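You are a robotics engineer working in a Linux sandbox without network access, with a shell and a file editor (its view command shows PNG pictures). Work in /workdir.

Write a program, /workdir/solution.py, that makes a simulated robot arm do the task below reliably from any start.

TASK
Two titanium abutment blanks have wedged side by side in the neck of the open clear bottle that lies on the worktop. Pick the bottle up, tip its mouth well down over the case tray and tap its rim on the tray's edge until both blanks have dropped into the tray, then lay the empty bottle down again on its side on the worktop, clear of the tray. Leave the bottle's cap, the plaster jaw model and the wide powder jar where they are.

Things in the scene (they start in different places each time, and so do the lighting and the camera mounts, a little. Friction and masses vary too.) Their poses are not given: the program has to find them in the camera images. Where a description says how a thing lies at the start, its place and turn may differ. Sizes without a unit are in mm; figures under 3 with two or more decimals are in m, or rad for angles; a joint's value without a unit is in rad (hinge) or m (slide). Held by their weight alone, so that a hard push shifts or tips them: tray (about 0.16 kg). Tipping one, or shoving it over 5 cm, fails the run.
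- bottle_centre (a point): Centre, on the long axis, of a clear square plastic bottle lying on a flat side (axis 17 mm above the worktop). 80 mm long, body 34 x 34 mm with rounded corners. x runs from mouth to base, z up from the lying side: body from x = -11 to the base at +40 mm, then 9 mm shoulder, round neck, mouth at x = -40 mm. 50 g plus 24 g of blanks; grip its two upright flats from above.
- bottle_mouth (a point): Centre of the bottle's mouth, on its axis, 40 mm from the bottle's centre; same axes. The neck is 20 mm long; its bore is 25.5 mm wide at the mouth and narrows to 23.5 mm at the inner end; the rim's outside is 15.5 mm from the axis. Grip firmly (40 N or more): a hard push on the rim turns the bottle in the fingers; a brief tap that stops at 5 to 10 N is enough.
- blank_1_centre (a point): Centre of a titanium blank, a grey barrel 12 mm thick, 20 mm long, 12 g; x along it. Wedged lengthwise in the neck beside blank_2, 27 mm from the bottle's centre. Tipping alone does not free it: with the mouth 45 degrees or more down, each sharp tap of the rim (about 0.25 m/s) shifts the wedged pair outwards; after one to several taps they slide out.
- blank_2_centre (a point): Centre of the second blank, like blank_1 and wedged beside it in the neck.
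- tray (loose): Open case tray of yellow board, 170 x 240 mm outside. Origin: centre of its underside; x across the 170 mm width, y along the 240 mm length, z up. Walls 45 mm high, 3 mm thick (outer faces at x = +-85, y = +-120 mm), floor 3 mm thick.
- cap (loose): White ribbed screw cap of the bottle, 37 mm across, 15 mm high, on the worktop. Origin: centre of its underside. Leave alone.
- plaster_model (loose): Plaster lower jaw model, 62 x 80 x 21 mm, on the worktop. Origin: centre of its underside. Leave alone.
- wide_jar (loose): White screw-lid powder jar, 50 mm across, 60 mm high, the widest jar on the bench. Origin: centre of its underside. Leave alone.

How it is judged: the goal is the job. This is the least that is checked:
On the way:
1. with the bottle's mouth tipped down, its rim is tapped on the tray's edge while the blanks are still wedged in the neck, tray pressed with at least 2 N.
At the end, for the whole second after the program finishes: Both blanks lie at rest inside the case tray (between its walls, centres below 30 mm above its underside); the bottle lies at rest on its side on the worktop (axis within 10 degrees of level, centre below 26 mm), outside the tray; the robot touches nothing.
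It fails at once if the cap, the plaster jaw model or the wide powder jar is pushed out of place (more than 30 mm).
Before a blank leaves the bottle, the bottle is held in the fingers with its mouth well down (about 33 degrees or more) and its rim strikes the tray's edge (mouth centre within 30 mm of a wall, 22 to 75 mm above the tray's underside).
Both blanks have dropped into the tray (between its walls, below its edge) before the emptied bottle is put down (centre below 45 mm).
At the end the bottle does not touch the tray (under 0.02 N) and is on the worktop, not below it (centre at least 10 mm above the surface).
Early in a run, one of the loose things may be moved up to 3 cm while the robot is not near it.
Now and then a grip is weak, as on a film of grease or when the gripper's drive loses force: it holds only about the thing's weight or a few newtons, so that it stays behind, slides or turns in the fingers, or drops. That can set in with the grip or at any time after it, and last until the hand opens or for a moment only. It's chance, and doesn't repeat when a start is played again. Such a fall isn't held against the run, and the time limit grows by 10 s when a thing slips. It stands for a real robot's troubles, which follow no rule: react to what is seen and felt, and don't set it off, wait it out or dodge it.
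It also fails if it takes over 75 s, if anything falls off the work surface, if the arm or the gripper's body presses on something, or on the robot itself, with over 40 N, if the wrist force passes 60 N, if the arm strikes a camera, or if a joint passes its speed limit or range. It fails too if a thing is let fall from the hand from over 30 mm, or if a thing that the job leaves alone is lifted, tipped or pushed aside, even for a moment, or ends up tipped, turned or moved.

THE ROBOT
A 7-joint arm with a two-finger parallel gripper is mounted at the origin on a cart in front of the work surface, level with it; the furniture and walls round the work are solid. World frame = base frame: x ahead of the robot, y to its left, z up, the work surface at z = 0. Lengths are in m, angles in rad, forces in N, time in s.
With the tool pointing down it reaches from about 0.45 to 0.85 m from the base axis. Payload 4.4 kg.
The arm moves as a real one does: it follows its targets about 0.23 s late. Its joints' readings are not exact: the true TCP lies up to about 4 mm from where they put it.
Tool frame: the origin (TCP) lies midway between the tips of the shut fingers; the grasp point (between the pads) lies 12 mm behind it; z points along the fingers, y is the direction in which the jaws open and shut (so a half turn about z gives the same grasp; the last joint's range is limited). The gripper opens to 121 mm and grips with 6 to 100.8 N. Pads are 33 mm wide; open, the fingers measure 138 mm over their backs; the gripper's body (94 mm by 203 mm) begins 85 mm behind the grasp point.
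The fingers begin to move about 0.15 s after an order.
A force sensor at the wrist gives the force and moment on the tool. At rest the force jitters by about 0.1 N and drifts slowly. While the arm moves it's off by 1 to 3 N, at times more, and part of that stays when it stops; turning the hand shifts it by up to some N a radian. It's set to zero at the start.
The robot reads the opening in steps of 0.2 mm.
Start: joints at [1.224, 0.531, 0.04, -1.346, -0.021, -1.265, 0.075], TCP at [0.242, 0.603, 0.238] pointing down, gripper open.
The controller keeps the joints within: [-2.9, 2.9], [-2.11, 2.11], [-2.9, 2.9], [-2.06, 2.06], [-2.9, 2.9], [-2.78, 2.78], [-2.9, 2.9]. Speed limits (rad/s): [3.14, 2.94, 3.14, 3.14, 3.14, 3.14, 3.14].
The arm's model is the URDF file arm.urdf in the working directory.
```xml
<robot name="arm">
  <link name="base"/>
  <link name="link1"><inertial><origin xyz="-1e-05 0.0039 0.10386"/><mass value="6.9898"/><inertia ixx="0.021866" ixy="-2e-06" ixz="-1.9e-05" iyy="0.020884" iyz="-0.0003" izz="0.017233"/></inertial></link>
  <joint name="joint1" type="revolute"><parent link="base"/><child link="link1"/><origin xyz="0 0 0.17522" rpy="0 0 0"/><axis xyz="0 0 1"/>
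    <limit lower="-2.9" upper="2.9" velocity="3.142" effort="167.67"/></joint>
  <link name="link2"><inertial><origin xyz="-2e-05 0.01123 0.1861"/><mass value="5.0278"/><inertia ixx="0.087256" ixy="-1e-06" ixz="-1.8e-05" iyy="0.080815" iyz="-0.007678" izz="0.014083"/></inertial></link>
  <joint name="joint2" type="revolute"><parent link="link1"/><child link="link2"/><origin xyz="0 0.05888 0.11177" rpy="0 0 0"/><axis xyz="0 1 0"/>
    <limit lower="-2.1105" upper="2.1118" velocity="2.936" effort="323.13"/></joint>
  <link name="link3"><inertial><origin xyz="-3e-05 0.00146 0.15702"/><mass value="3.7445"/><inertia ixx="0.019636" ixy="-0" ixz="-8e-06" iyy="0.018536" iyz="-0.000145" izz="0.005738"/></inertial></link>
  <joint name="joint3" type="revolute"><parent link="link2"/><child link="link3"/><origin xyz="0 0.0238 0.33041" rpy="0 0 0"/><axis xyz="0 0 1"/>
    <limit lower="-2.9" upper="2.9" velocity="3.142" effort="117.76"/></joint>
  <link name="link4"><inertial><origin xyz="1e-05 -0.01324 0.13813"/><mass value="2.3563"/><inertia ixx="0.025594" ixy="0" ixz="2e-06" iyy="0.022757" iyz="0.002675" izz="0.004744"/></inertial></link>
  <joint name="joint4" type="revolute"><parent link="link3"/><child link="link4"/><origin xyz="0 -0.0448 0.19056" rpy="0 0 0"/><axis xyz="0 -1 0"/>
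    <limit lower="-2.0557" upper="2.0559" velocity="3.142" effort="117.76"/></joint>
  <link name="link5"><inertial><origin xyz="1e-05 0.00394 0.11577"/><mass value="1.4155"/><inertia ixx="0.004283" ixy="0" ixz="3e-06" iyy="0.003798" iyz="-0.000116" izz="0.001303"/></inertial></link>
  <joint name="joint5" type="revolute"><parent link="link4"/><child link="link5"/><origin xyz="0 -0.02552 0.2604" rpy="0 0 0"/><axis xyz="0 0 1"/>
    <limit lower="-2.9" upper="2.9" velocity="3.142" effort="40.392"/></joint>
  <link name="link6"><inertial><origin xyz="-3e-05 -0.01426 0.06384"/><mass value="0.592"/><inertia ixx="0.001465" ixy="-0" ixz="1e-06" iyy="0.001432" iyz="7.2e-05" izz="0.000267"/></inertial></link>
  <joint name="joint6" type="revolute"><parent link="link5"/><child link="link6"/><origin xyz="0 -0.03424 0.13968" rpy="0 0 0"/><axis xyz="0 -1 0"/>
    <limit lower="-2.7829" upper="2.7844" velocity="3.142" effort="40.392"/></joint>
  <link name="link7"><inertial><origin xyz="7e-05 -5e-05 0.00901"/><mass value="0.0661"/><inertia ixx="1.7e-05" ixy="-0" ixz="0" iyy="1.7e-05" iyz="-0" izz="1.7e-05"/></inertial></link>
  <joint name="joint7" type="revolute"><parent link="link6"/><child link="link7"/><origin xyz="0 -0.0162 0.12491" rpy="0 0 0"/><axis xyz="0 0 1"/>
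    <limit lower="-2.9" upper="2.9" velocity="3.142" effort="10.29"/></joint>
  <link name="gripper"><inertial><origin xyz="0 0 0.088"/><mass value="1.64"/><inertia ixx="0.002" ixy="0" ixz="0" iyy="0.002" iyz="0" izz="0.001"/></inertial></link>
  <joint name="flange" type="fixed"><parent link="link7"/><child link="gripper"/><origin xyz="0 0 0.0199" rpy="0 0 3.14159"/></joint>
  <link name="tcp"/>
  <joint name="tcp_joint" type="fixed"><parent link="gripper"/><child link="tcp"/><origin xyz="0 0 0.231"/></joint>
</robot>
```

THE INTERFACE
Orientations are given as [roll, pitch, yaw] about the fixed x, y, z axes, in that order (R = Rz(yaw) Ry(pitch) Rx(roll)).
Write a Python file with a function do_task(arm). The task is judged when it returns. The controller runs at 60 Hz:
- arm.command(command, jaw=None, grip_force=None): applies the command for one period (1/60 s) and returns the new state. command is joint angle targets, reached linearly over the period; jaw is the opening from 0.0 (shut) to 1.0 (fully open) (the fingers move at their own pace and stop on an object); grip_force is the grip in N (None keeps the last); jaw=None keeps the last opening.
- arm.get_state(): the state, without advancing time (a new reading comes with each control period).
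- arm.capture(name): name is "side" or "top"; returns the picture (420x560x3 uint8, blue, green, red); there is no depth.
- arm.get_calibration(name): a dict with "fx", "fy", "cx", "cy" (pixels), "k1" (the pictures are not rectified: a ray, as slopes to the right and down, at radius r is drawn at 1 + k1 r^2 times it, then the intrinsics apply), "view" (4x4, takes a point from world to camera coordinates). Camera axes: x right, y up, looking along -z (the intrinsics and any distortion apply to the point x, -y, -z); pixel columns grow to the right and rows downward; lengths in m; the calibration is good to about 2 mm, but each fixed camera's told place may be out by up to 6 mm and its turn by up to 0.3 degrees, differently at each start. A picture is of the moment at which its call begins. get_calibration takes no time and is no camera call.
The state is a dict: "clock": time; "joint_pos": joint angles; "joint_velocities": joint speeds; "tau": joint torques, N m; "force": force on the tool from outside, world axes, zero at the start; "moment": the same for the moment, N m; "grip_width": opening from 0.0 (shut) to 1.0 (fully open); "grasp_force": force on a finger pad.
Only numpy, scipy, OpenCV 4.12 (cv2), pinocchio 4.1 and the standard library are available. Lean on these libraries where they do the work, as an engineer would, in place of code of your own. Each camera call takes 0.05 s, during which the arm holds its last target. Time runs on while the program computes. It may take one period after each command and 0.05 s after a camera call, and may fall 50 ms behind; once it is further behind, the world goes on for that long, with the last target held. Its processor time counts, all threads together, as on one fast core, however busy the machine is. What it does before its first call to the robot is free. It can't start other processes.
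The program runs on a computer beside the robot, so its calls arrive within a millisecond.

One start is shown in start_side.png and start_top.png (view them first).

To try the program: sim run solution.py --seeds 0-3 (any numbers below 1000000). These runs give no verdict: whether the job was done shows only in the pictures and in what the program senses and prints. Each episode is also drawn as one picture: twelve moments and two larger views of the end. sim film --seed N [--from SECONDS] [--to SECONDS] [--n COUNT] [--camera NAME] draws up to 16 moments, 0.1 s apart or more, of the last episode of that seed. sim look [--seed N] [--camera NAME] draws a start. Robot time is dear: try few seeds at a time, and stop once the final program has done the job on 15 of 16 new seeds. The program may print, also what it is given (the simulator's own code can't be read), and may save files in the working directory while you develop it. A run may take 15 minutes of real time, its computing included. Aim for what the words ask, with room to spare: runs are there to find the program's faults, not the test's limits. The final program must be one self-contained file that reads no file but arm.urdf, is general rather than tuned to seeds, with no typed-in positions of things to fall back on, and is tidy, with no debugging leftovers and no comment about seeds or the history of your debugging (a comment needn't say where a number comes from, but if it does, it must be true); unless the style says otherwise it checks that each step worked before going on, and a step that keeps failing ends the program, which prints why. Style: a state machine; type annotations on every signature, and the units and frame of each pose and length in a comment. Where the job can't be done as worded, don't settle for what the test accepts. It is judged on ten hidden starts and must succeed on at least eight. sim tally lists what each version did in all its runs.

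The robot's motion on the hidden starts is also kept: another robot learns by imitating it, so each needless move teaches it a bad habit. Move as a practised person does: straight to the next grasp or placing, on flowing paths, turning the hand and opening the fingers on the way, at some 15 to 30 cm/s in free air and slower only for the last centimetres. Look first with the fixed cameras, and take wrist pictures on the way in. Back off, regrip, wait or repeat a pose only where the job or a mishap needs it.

```bash
cd /workdir; ls -la; sim --help; nproc; python -c "import pinocchio, cv2; print(pinocchio.__version__)"
```

View /workdir/start_side.png

View /workdir/start_top.png

```text
total 476
drwxr-xr-x  3 agent agent   4096 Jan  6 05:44 .
drwxr-xr-x 23 root  root    4096 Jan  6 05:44 ..
-rw-r--r--  1 agent agent   3484 Jan  1  1970 arm.urdf
drwxr-xr-x  2 agent agent   4096 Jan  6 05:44 pics
-rw-r--r--  1 agent agent 212172 Jan  1  1970 start_side.png
-rw-r--r--  1 agent agent 257605 Jan  1  1970 start_top.png
usage: sim [-h] {run,look,film,tally} ...

positional arguments:
  {run,look,film,tally}

options:
  -h, --help            show this help message and exit
4
4.1.0
```

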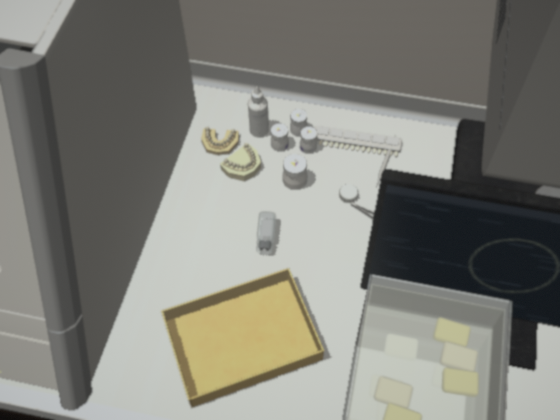

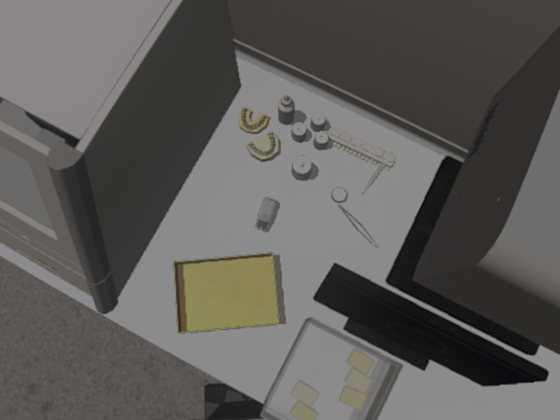

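```bash
cd /workdir; for c in run look film tally; do sim $c --help; done; ls pics; cat arm.urdf | head -5
cat > probe.py <<'E'
import numpy as np, cv2, pickle, time, os
def do_task(arm):
    s=arm.get_state(); print(s)
    d={}
    for n in ("side","top"):
        c=arm.get_calibration(n); print(n,c)
        d[n]=(c,[arm.capture(n) for _ in range(2)])
    os.makedirs('data',exist_ok=True)
    pickle.dump(d,open('data/s_%d.pkl'%time.time_ns(),'wb'))
E
sim run probe.py --seeds 0-0; ls data pics
```

```text
usage: sim run [-h] [--seeds SEEDS] [--film] program

positional arguments:
  program

options:
  -h, --help     show this help message and exit
  --seeds SEEDS
  --film
usage: sim look [-h] [--seed SEED] [--camera CAMERA]

options:
  -h, --help       show this help message and exit
  --seed SEED
  --camera CAMERA
usage: sim film [-h] [--seed SEED] [--from START] [--to STOP] [--n N]
                [--camera CAMERA]

options:
  -h, --help       show this help message and exit
  --seed SEED
  --from START
  --to STOP
  --n N
  --camera CAMERA
usage: sim tally [-h] [program]

positional arguments:
  program

options:
  -h, --help  show this help message and exit
<robot name="arm">
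  <link name="base"/>
  <link name="link1"><inertial><origin xyz="-1e-05 0.0039 0.10386"/><mass value="6.9898"/><inertia ixx="0.021866" ixy="-2e-06" ixz="-1.9e-05" iyy="0.020884" iyz="-0.0003" izz="0.017233"/></inertial></link>
  <joint name="joint1" type="revolute"><parent link="base"/><child link="link1"/><origin xyz="0 0 0.17522" rpy="0 0 0"/><axis xyz="0 0 1"/>
    <limit lower="-2.9" upper="2.9" velocity="3.142" effort="167.67"/></joint>
seed 0: ran (1.5 s)
  peaks (forces smoothed over 0.04 s; joint_speed as a share of its limit): {'wrist_N': 0.02, 'joint_speed': 0.0}
  printed:
    {'clock': 0.0, 'joint_pos': array([ 1.2242975 ,  0.53188023,  0.04037071, -1.34582822, -0.02127152,
           -1.26501223,  0.07540417]), 'joint_velocities': array([-3.96170276e-04, -2.09106697e-04, -6.03316399e-04, -4.01311708e-05,
            4.11038709e-04,  1.73514040e-03,  1.63776596e-04]), 'tau': array([-6.06733499e-02, -4.61520983e+01, -2.12687123e+00,  1.81784199e+01,
           -1.04515680e+00, -1.65161055e-02,  5.90163705e-02]), 'force': array([0., 0., 0.]), 'moment': array([-0.00235917, -0.001526  , -0.00354856]), 'grasp_force': 0.0, 'grip_width': 0.9997192866578599}
    side {'fx': 703.2377455964162, 'fy': 703.2377455964162, 'cx': 285.51765409251686, 'cy': 220.4020936670899, 'k1': 0.05552284943432268, 'view': array([[-0.33859383, -0.940869  , -0.01094312,  0.08197568],
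           [ 0.79056255, -0.29077093,  0.53894631, -0.54353631],
           [-0.51025981,  0.17383268,  0.84226903, -1.02359459],
           [ 0.        ,  0.        ,  0.        ,  1.        ]])}
    top {'fx': 555.8932066842434, 'fy': 555.8932066842434, 'cx': 283.52076727593453, 'cy': 210.38248883281182, 'k1': -0.11983567277320796, 'view': array([[ 0.00257093, -0.99999374,  0.0024292 , -0.10582286],
           [ 0.98054511,  0.00299771,  0.196271  , -0.62652185],
           [-0.19627705,  0.00187734,  0.98054668, -1.23484461],
           [ 0.        ,  0.        ,  0.        ,  1.        ]])}
1 run
data:
s_1799214298148981748.pkl

pics:
```

```bash
cd /workdir; rm data/*; cat > probe.py <<'E'
import numpy as np, cv2, pickle, time, os
def do_task(arm):
    d={}
    for n in ("side","top"):
        c=arm.get_calibration(n)
        d[n]=(c,[arm.capture(n) for _ in range(2)])
    f='data/s_%d.pkl'%time.time_ns()
    pickle.dump(d,open(f,'wb')); print(f)
E
sim run probe.py --seeds 0-11 > probe.log; cat probe.log | grep -v peaks| grep -v printed; sim look --seed 1; ls pics; sim look --seed 1 --camera foo
```

```text
seed 0: ran (1.5 s)
    data/s_1799214306899826964.pkl
seed 1: ran (1.5 s)
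    data/s_1799214309511034025.pkl
seed 2: ran (1.5 s)
    data/s_1799214309513554095.pkl
seed 3: ran (1.5 s)
    data/s_1799214309410734423.pkl
seed 4: ran (1.5 s)
    data/s_1799214312250405019.pkl
seed 5: ran (1.5 s)
    data/s_1799214314399741880.pkl
seed 6: ran (1.5 s)
    data/s_1799214314308662934.pkl
seed 7: ran (1.5 s)
    data/s_1799214314529515282.pkl
seed 8: ran (1.5 s)
    data/s_1799214316969445454.pkl
seed 9: ran (1.5 s)
    data/s_1799214318761604840.pkl
seed 10: ran (1.5 s)
    data/s_1799214318545726077.pkl
seed 11: ran (1.5 s)
    data/s_1799214318639723564.pkl
12 run
picture: /workdir/pics/look_1.png
look_1.png
refused: cameras: side, top
```

```bash
cd /workdir; i=0; for f in $(grep -o 'data/s_.*pkl' probe.log); do mv $f data/seed$i.pkl; i=$((i+1)); done
cat > mont.py <<'E'
import pickle,cv2,numpy as np
for n in ("side","top"):
    ims=[pickle.load(open(f'data/seed{i}.pkl','rb'))[n][1][0] for i in range(12)]
    cv2.imwrite(f'pics/m_{n}.png',np.vstack([np.hstack(ims[r*3:r*3+3]) for r in range(4)]))
for i in range(12):
    d=pickle.load(open(f'data/seed{i}.pkl','rb'))
    for n in d:
        V=d[n][0]['view']; print(i,n,np.round(-V[:3,:3].T@V[:3,3],3),round(d[n][0]['fx']),round(d[n][0]['k1'],3),np.std(d[n][1][0].astype(float)-d[n][1][1]).round(2),end=' | ')
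    print()
E
python mont.py
```

View /workdir/pics/m_side.png

View /workdir/pics/m_top.png

```text
0 side [-0.065  0.097  1.156] 703 0.056 0.67 | 0 top [ 0.372 -0.102  1.334] 556 -0.12 0.89 | 
1 side [-0.047  0.102  1.179] 703 0.056 0.69 | 1 top [ 0.372 -0.112  1.33 ] 556 -0.12 0.91 | 
2 side [-0.042  0.097  1.174] 703 0.056 0.66 | 2 top [ 0.358 -0.12   1.358] 556 -0.12 0.89 | 
3 side [-0.065  0.095  1.171] 703 0.056 0.72 | 3 top [ 0.374 -0.12   1.353] 556 -0.12 0.89 | 
4 side [-0.058  0.103  1.18 ] 703 0.056 0.68 | 4 top [ 0.374 -0.114  1.326] 556 -0.12 0.89 | 
5 side [-0.036  0.092  1.165] 703 0.056 0.73 | 5 top [ 0.349 -0.114  1.356] 556 -0.12 0.92 | 
6 side [-0.062  0.092  1.18 ] 703 0.056 0.73 | 6 top [ 0.356 -0.133  1.357] 556 -0.12 0.85 | 
7 side [-0.063  0.078  1.15 ] 703 0.056 0.66 | 7 top [ 0.373 -0.103  1.326] 556 -0.12 0.95 | 
8 side [-0.036  0.105  1.173] 703 0.056 0.65 | 8 top [ 0.347 -0.107  1.348] 556 -0.12 0.9 | 
9 side [-0.046  0.077  1.163] 703 0.056 0.66 | 9 top [ 0.346 -0.119  1.353] 556 -0.12 0.92 | 
10 side [-0.05   0.117  1.156] 703 0.056 0.65 | 10 top [ 0.361 -0.118  1.36 ] 556 -0.12 0.83 | 
11 side [-0.06   0.094  1.161] 703 0.056 0.67 | 11 top [ 0.35  -0.115  1.327] 556 -0.12 0.92 |
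```

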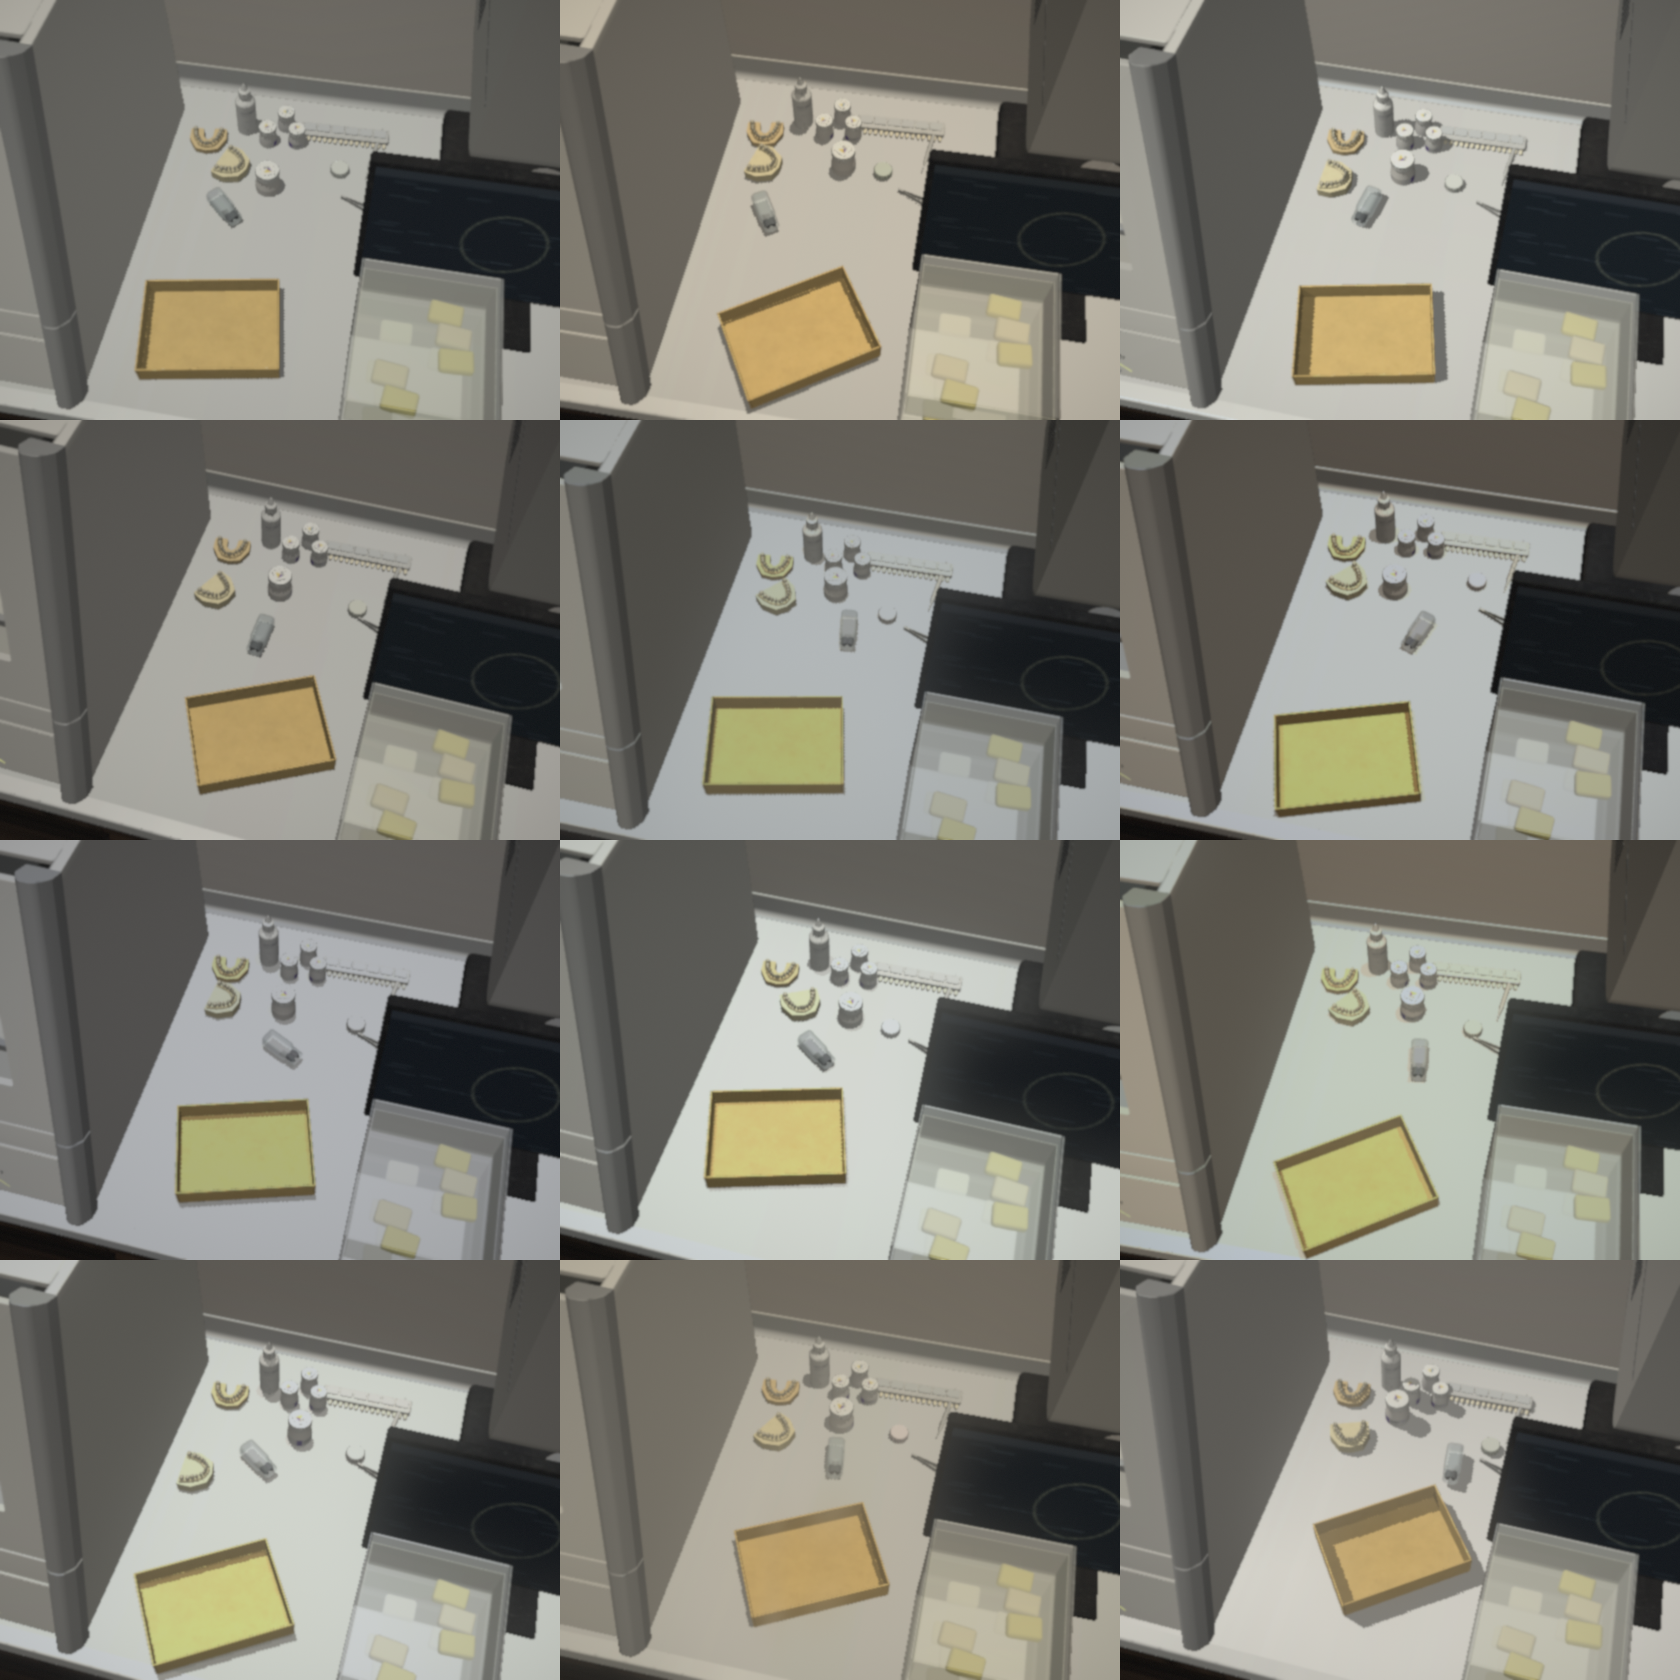

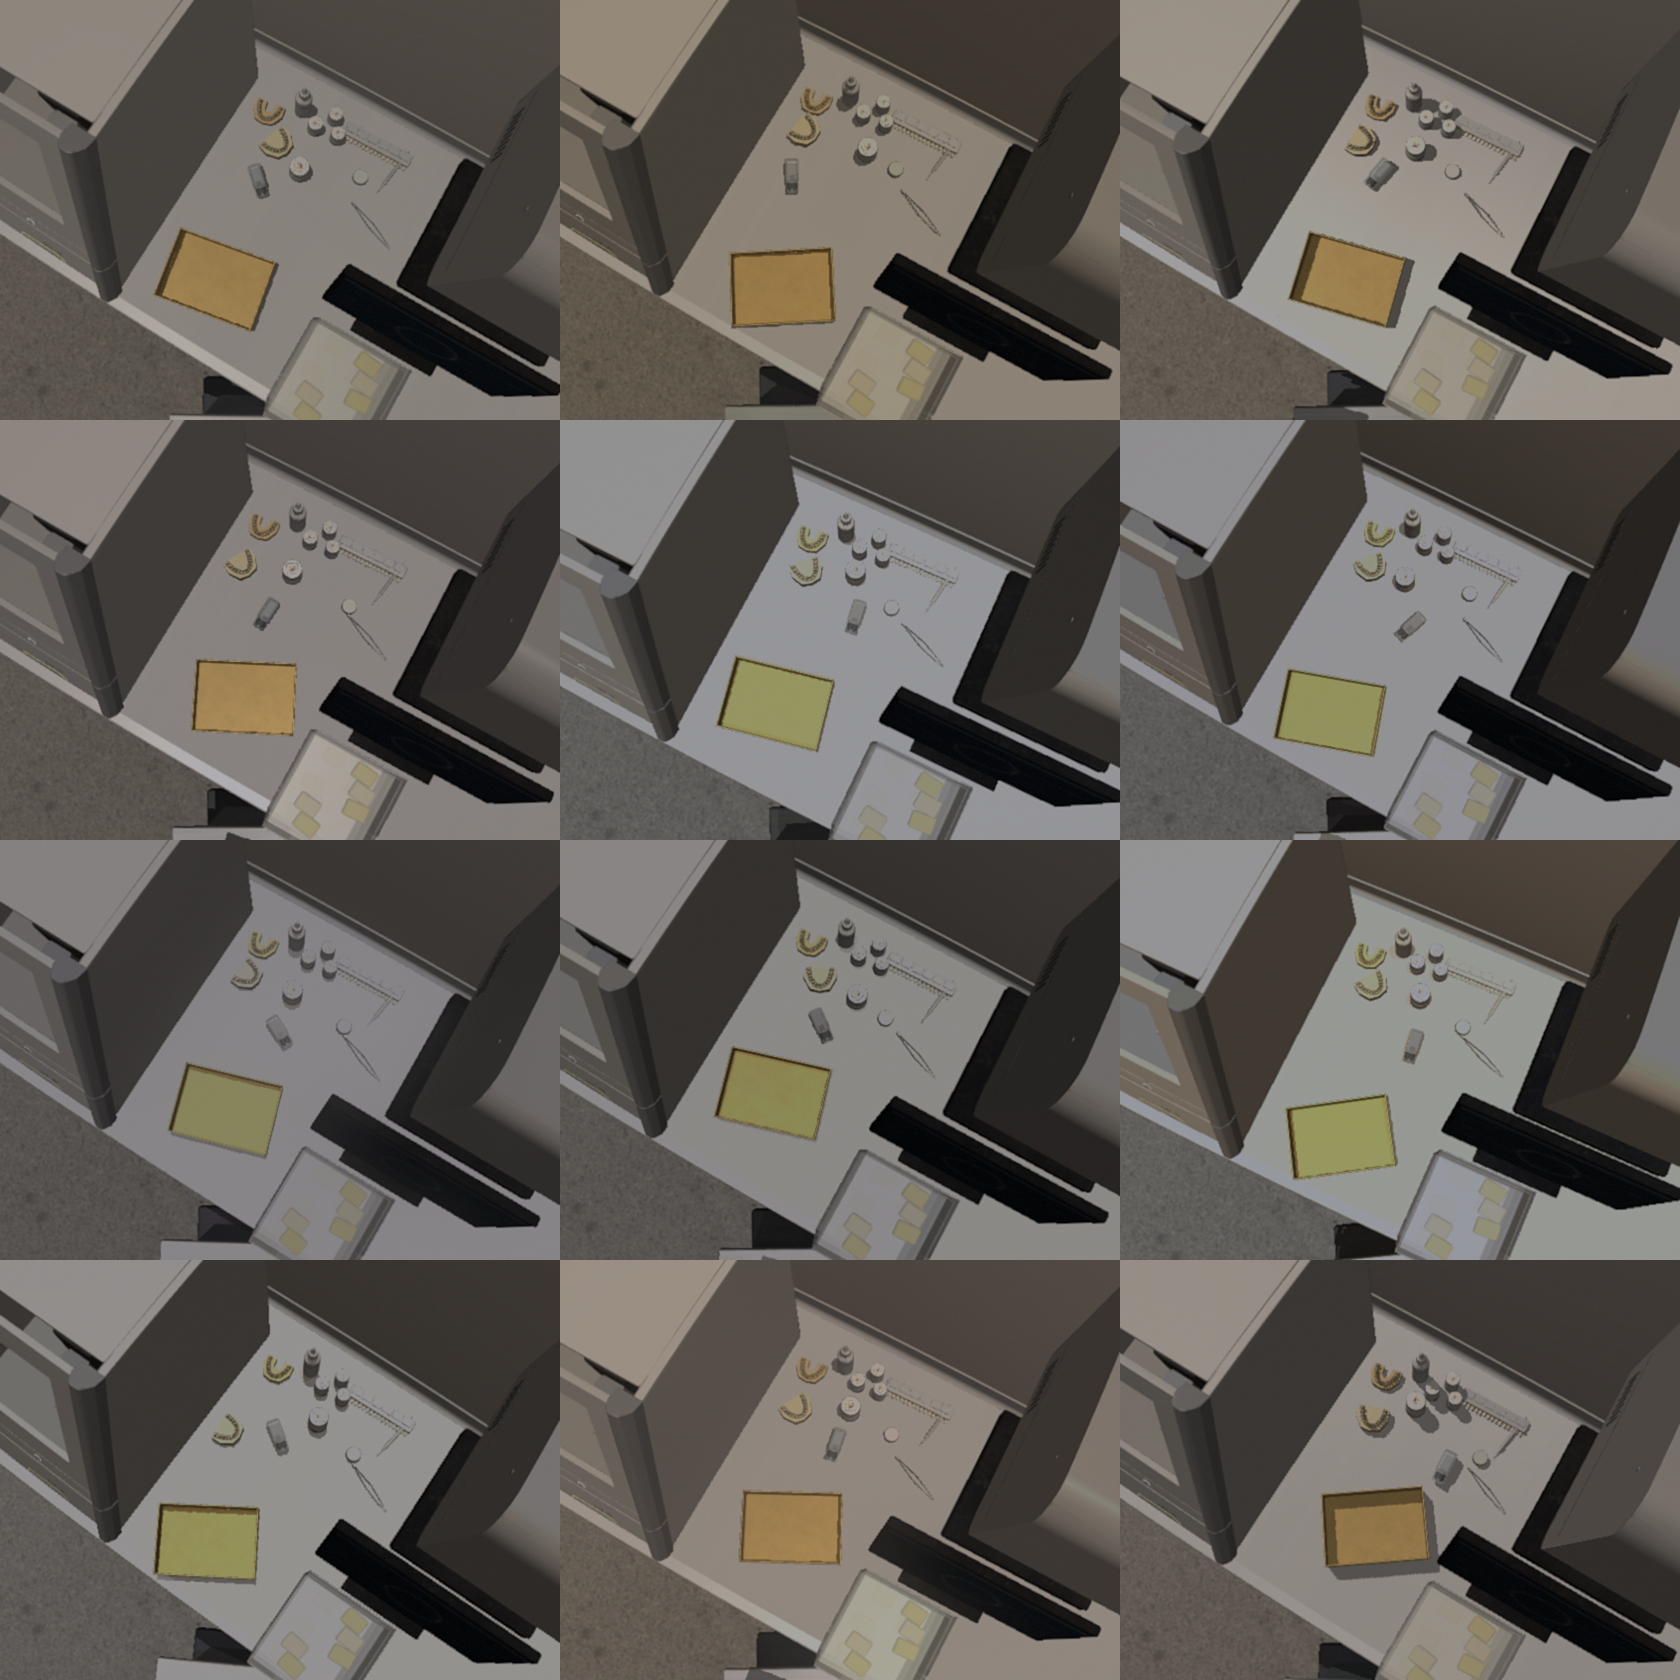

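```bash
cd /workdir; cat > cam.py <<'E'
import numpy as np, cv2, pickle
def proj(c,P):
    P=np.asarray(P,float);V=c['view'];p=P@V[:3,:3].T+V[:3,3]
    x=p[...,0]/-p[...,2];y=-p[...,1]/-p[...,2];s=1+c['k1']*(x*x+y*y)
    return np.stack([c['cx']+c['fx']*x*s,c['cy']+c['fy']*y*s],-1)
def ray(c,uv):
    d=np.array([(uv[0]-c['cx'])/c['fx'],(uv[1]-c['cy'])/c['fy']]);x=d.copy()
    for _ in range(10): x=d/(1+c['k1']*x@x)
    V=c['view'];R=V[:3,:3]
    return -R.T@V[:3,3],R.T@np.array([x[0],-x[1],-1])
def onz(c,uv,z):
    o,d=ray(c,uv);return o+d*(z-o[2])/d[2]
def tri(c1,u1,c2,u2):
    o1,d1=ray(c1,u1);o2,d2=ray(c2,u2)
    t=np.linalg.lstsq(np.c_[d1,-d2],o2-o1,rcond=None)[0]
    a,b=o1+t[0]*d1,o2+t[1]*d2
    return ((a+b)/2).round(3),np.linalg.norm(a-b).round(3)
def ortho(c,im,x0,x1,y0,y1,z,res):
    xs=np.arange(x1,x0,-res);ys=np.arange(y1,y0,-res)
    X,Y=np.meshgrid(xs,ys,indexing='ij')
    uv=proj(c,np.stack([X,Y,X*0+z],-1)).astype(np.float32)
    return cv2.remap(im,uv[...,0],uv[...,1],cv2.INTER_CUBIC)
def load(i): return pickle.load(open(f'data/seed{i}.pkl','rb'))
E
cat > o.py <<'E'
from cam import *
d=load(0);o=[]
for n in d:
    im=ortho(d[n][0],d[n][1][0],0.1,1.15,-0.5,0.4,0,0.001)
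    im=cv2.convertScaleAbs(im,alpha=1.3)
    for x in np.arange(.1,1.15,.1):
        r=int((1.15-x)*1000);cv2.line(im,(0,r),(900,r),(0,0,255),1);cv2.putText(im,'%.1f'%x,(0,r),0,.5,(0,255,255))
    for y in np.arange(-.5,.4,.1):
        r=int((.4-y)*1000);cv2.line(im,(r,0),(r,1050),(0,0,255),1);cv2.putText(im,'%.1f'%y,(r,15),0,.5,(0,255,255))
    o.append(im)
cv2.imwrite('pics/o.png',np.hstack(o))
cv2.imwrite('pics/big.png',np.vstack([cv2.convertScaleAbs(cv2.resize(d[n][1][0],None,fx=2,fy=2,interpolation=cv2.INTER_CUBIC),alpha=1.4) for n in d]))
E
python o.py
```

View /workdir/pics/o.png

View /workdir/pics/big.png

View /workdir/pics/look_1.png

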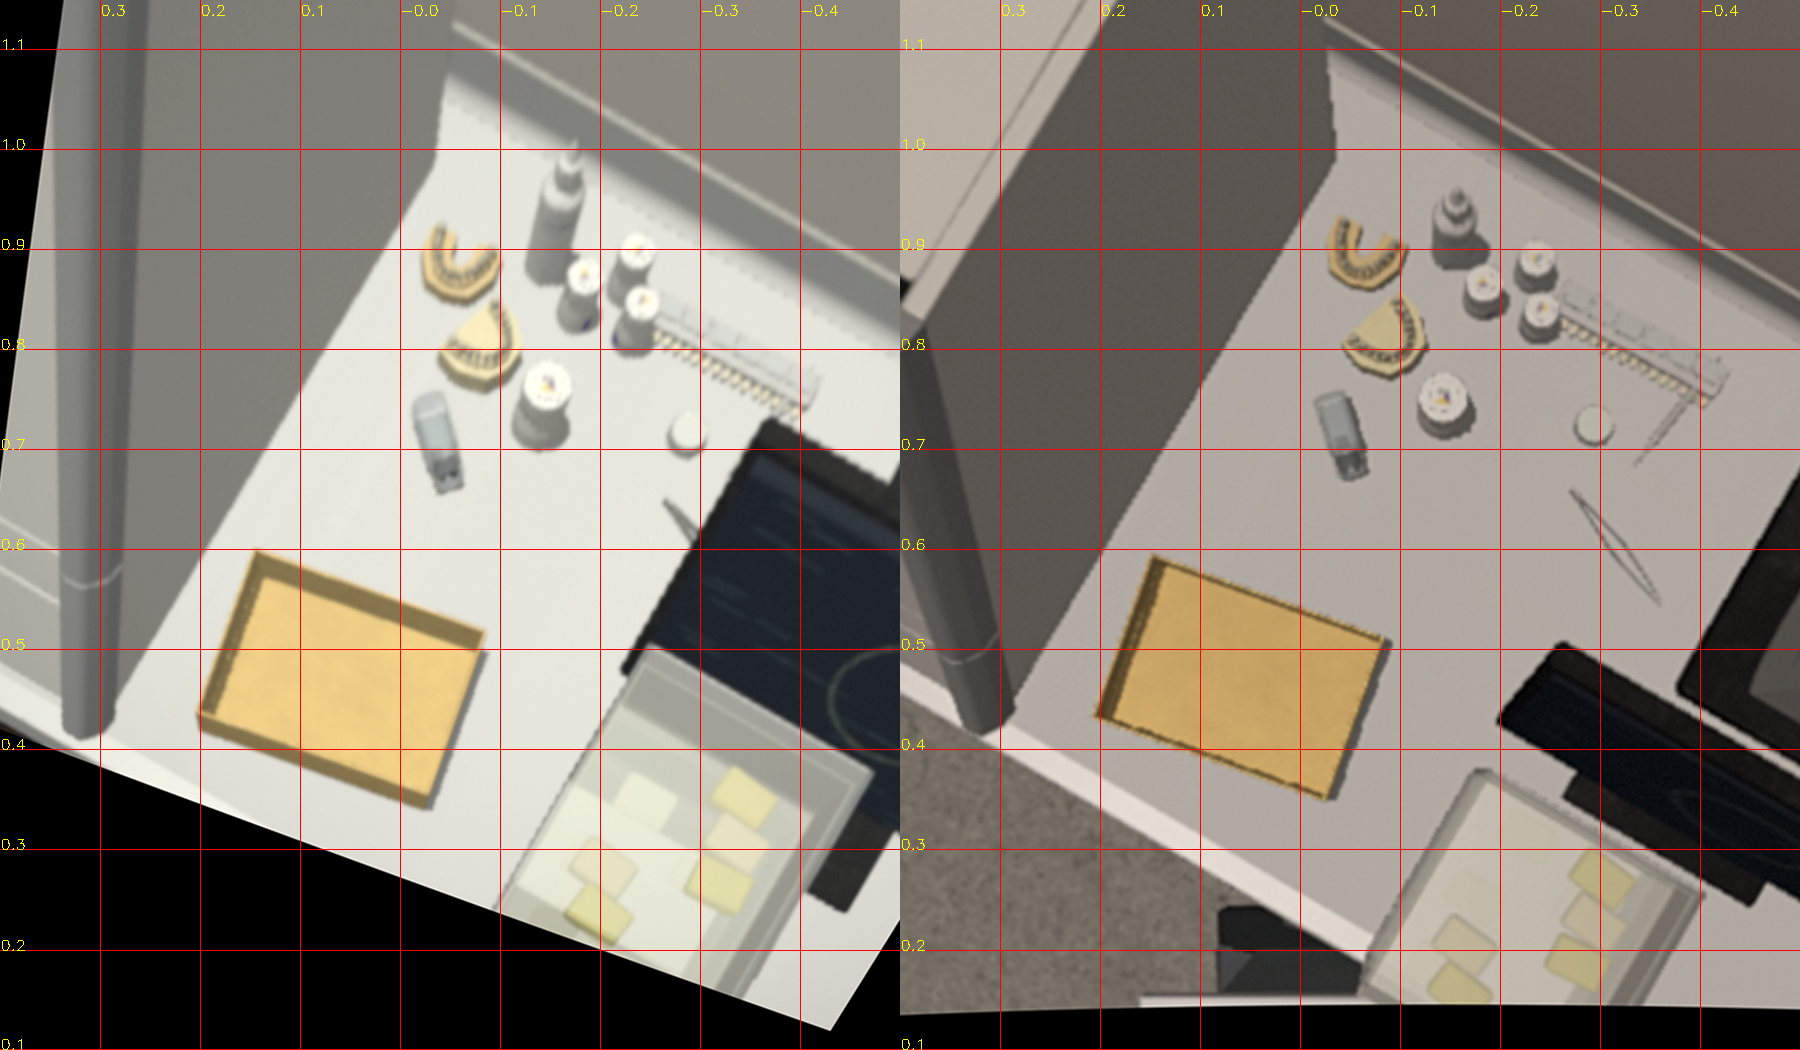

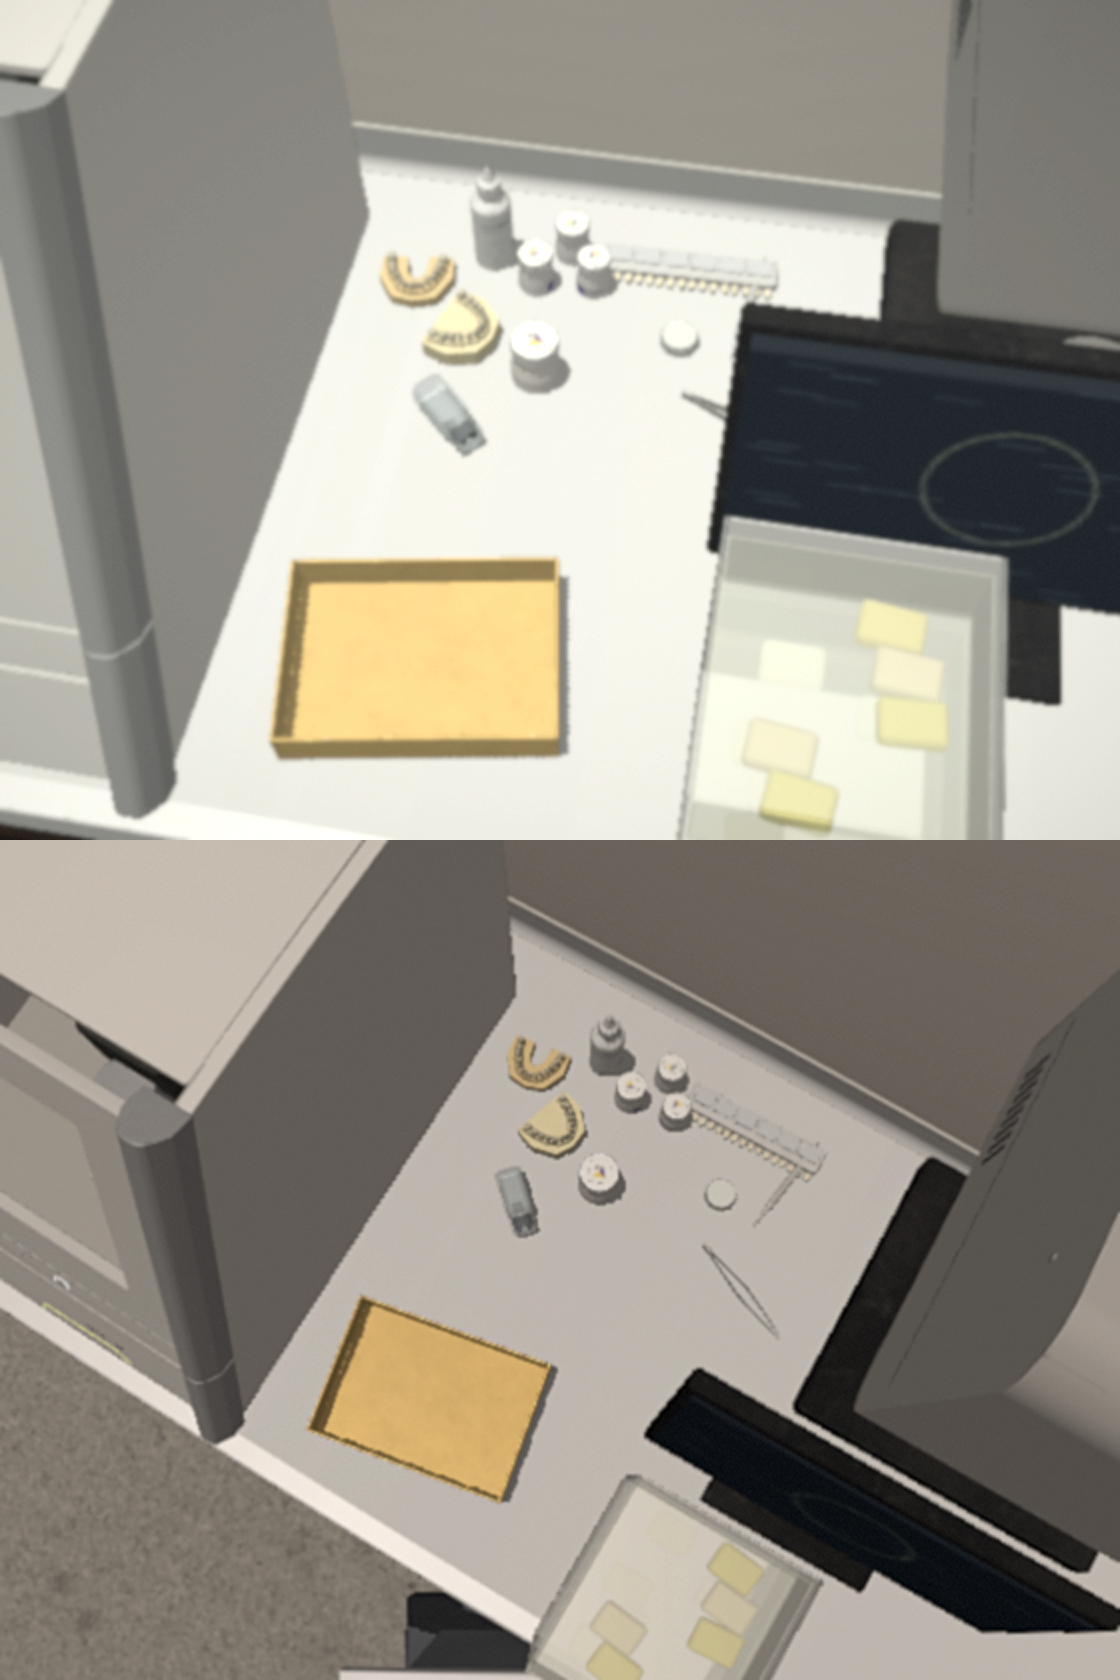

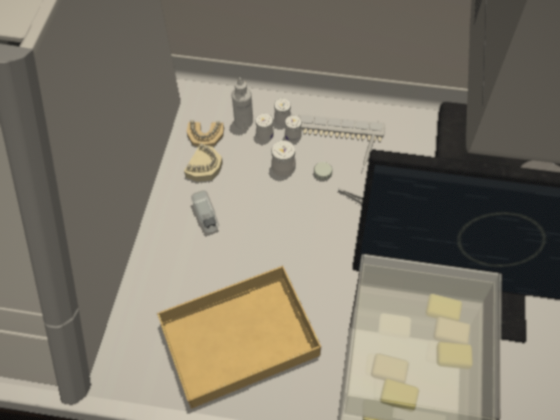

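```bash
cd /workdir; cat > o2.py <<'E'
from cam import *
d=load(0);cs,ct=d['side'][0],d['top'][0]
def T(n,a,b): print(n,*tri(cs,(a[0]/2,a[1]/2),ct,(b[0]/2,(b[1]-840)/2)))
T('machine top front',(48,85),(186,1097))
T('post top',(65,97),(192,1122))
T('post seam',(152,625),(234,1360))
T('mon top front left',(748,330),(685,1385))
T('mon top back left',(745,306),(700,1370))
T('mon bot left',(709,548),(646,1435))
T('bin far left',(727,519),(632,1476))
T('bin far right',(1006,557),(822,1582))
T('tray',(293,562),(362,1297));T('tray',(558,560),(552,1363))
T('jar',(534,341),(600,1173));T('squeeze',(488,170),(610,1018))
T('scanner',(940,310),(855,1408))
o=[]
for i in range(12):
    d=load(i);im=ortho(d['top'][0],d['top'][1][0],0.1,1.15,-0.5,0.4,0,0.002)
    im=cv2.convertScaleAbs(im,alpha=1.3)
    for x in np.arange(.1,1.15,.1):
        r=int((1.15-x)*500);cv2.line(im,(0,r),(900,r),(0,0,255),1)
    for y in np.arange(-.5,.4,.1):
        r=int((.4-y)*500);cv2.line(im,(r,0),(r,1050),(0,0,255),1)
    o.append(im)
cv2.imwrite('pics/o.png',np.vstack([np.hstack(o[r*4:r*4+4]) for r in range(3)]))
o=[]
for i in range(12):
    d=load(i)
    o.append(np.hstack([cv2.convertScaleAbs(ortho(d[n][0],d[n][1][0],0.56,0.82,-0.31,0.07,0.017,0.0012),alpha=1.2) for n in d]))
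cv2.imwrite('pics/big.png',np.vstack([np.hstack(o[r*3:r*3+3]) for r in range(4)]))
E
python o2.py
```

View /workdir/pics/o.png

View /workdir/pics/big.png

```text
machine top front [0.654 0.184 0.549] 0.002
post top [0.632 0.175 0.557] 0.002
post seam [0.499 0.256 0.146] 0.001
mon top front left [ 0.454 -0.208  0.373] 0.005
mon top back left [ 0.469 -0.217  0.379] 0.004
mon bot left [ 0.423 -0.189  0.12 ] 0.001
bin far left [ 0.377 -0.169  0.259] 0.006
bin far right [ 0.278 -0.345  0.261] 0.001
tray [0.591 0.144 0.013] 0.001
tray [ 0.514 -0.086  0.005] 0.001
jar [ 0.744 -0.143  0.025] 0.003
squeeze [ 0.918 -0.154  0.092] 0.001
scanner [ 0.438 -0.359  0.348] 0.004
```

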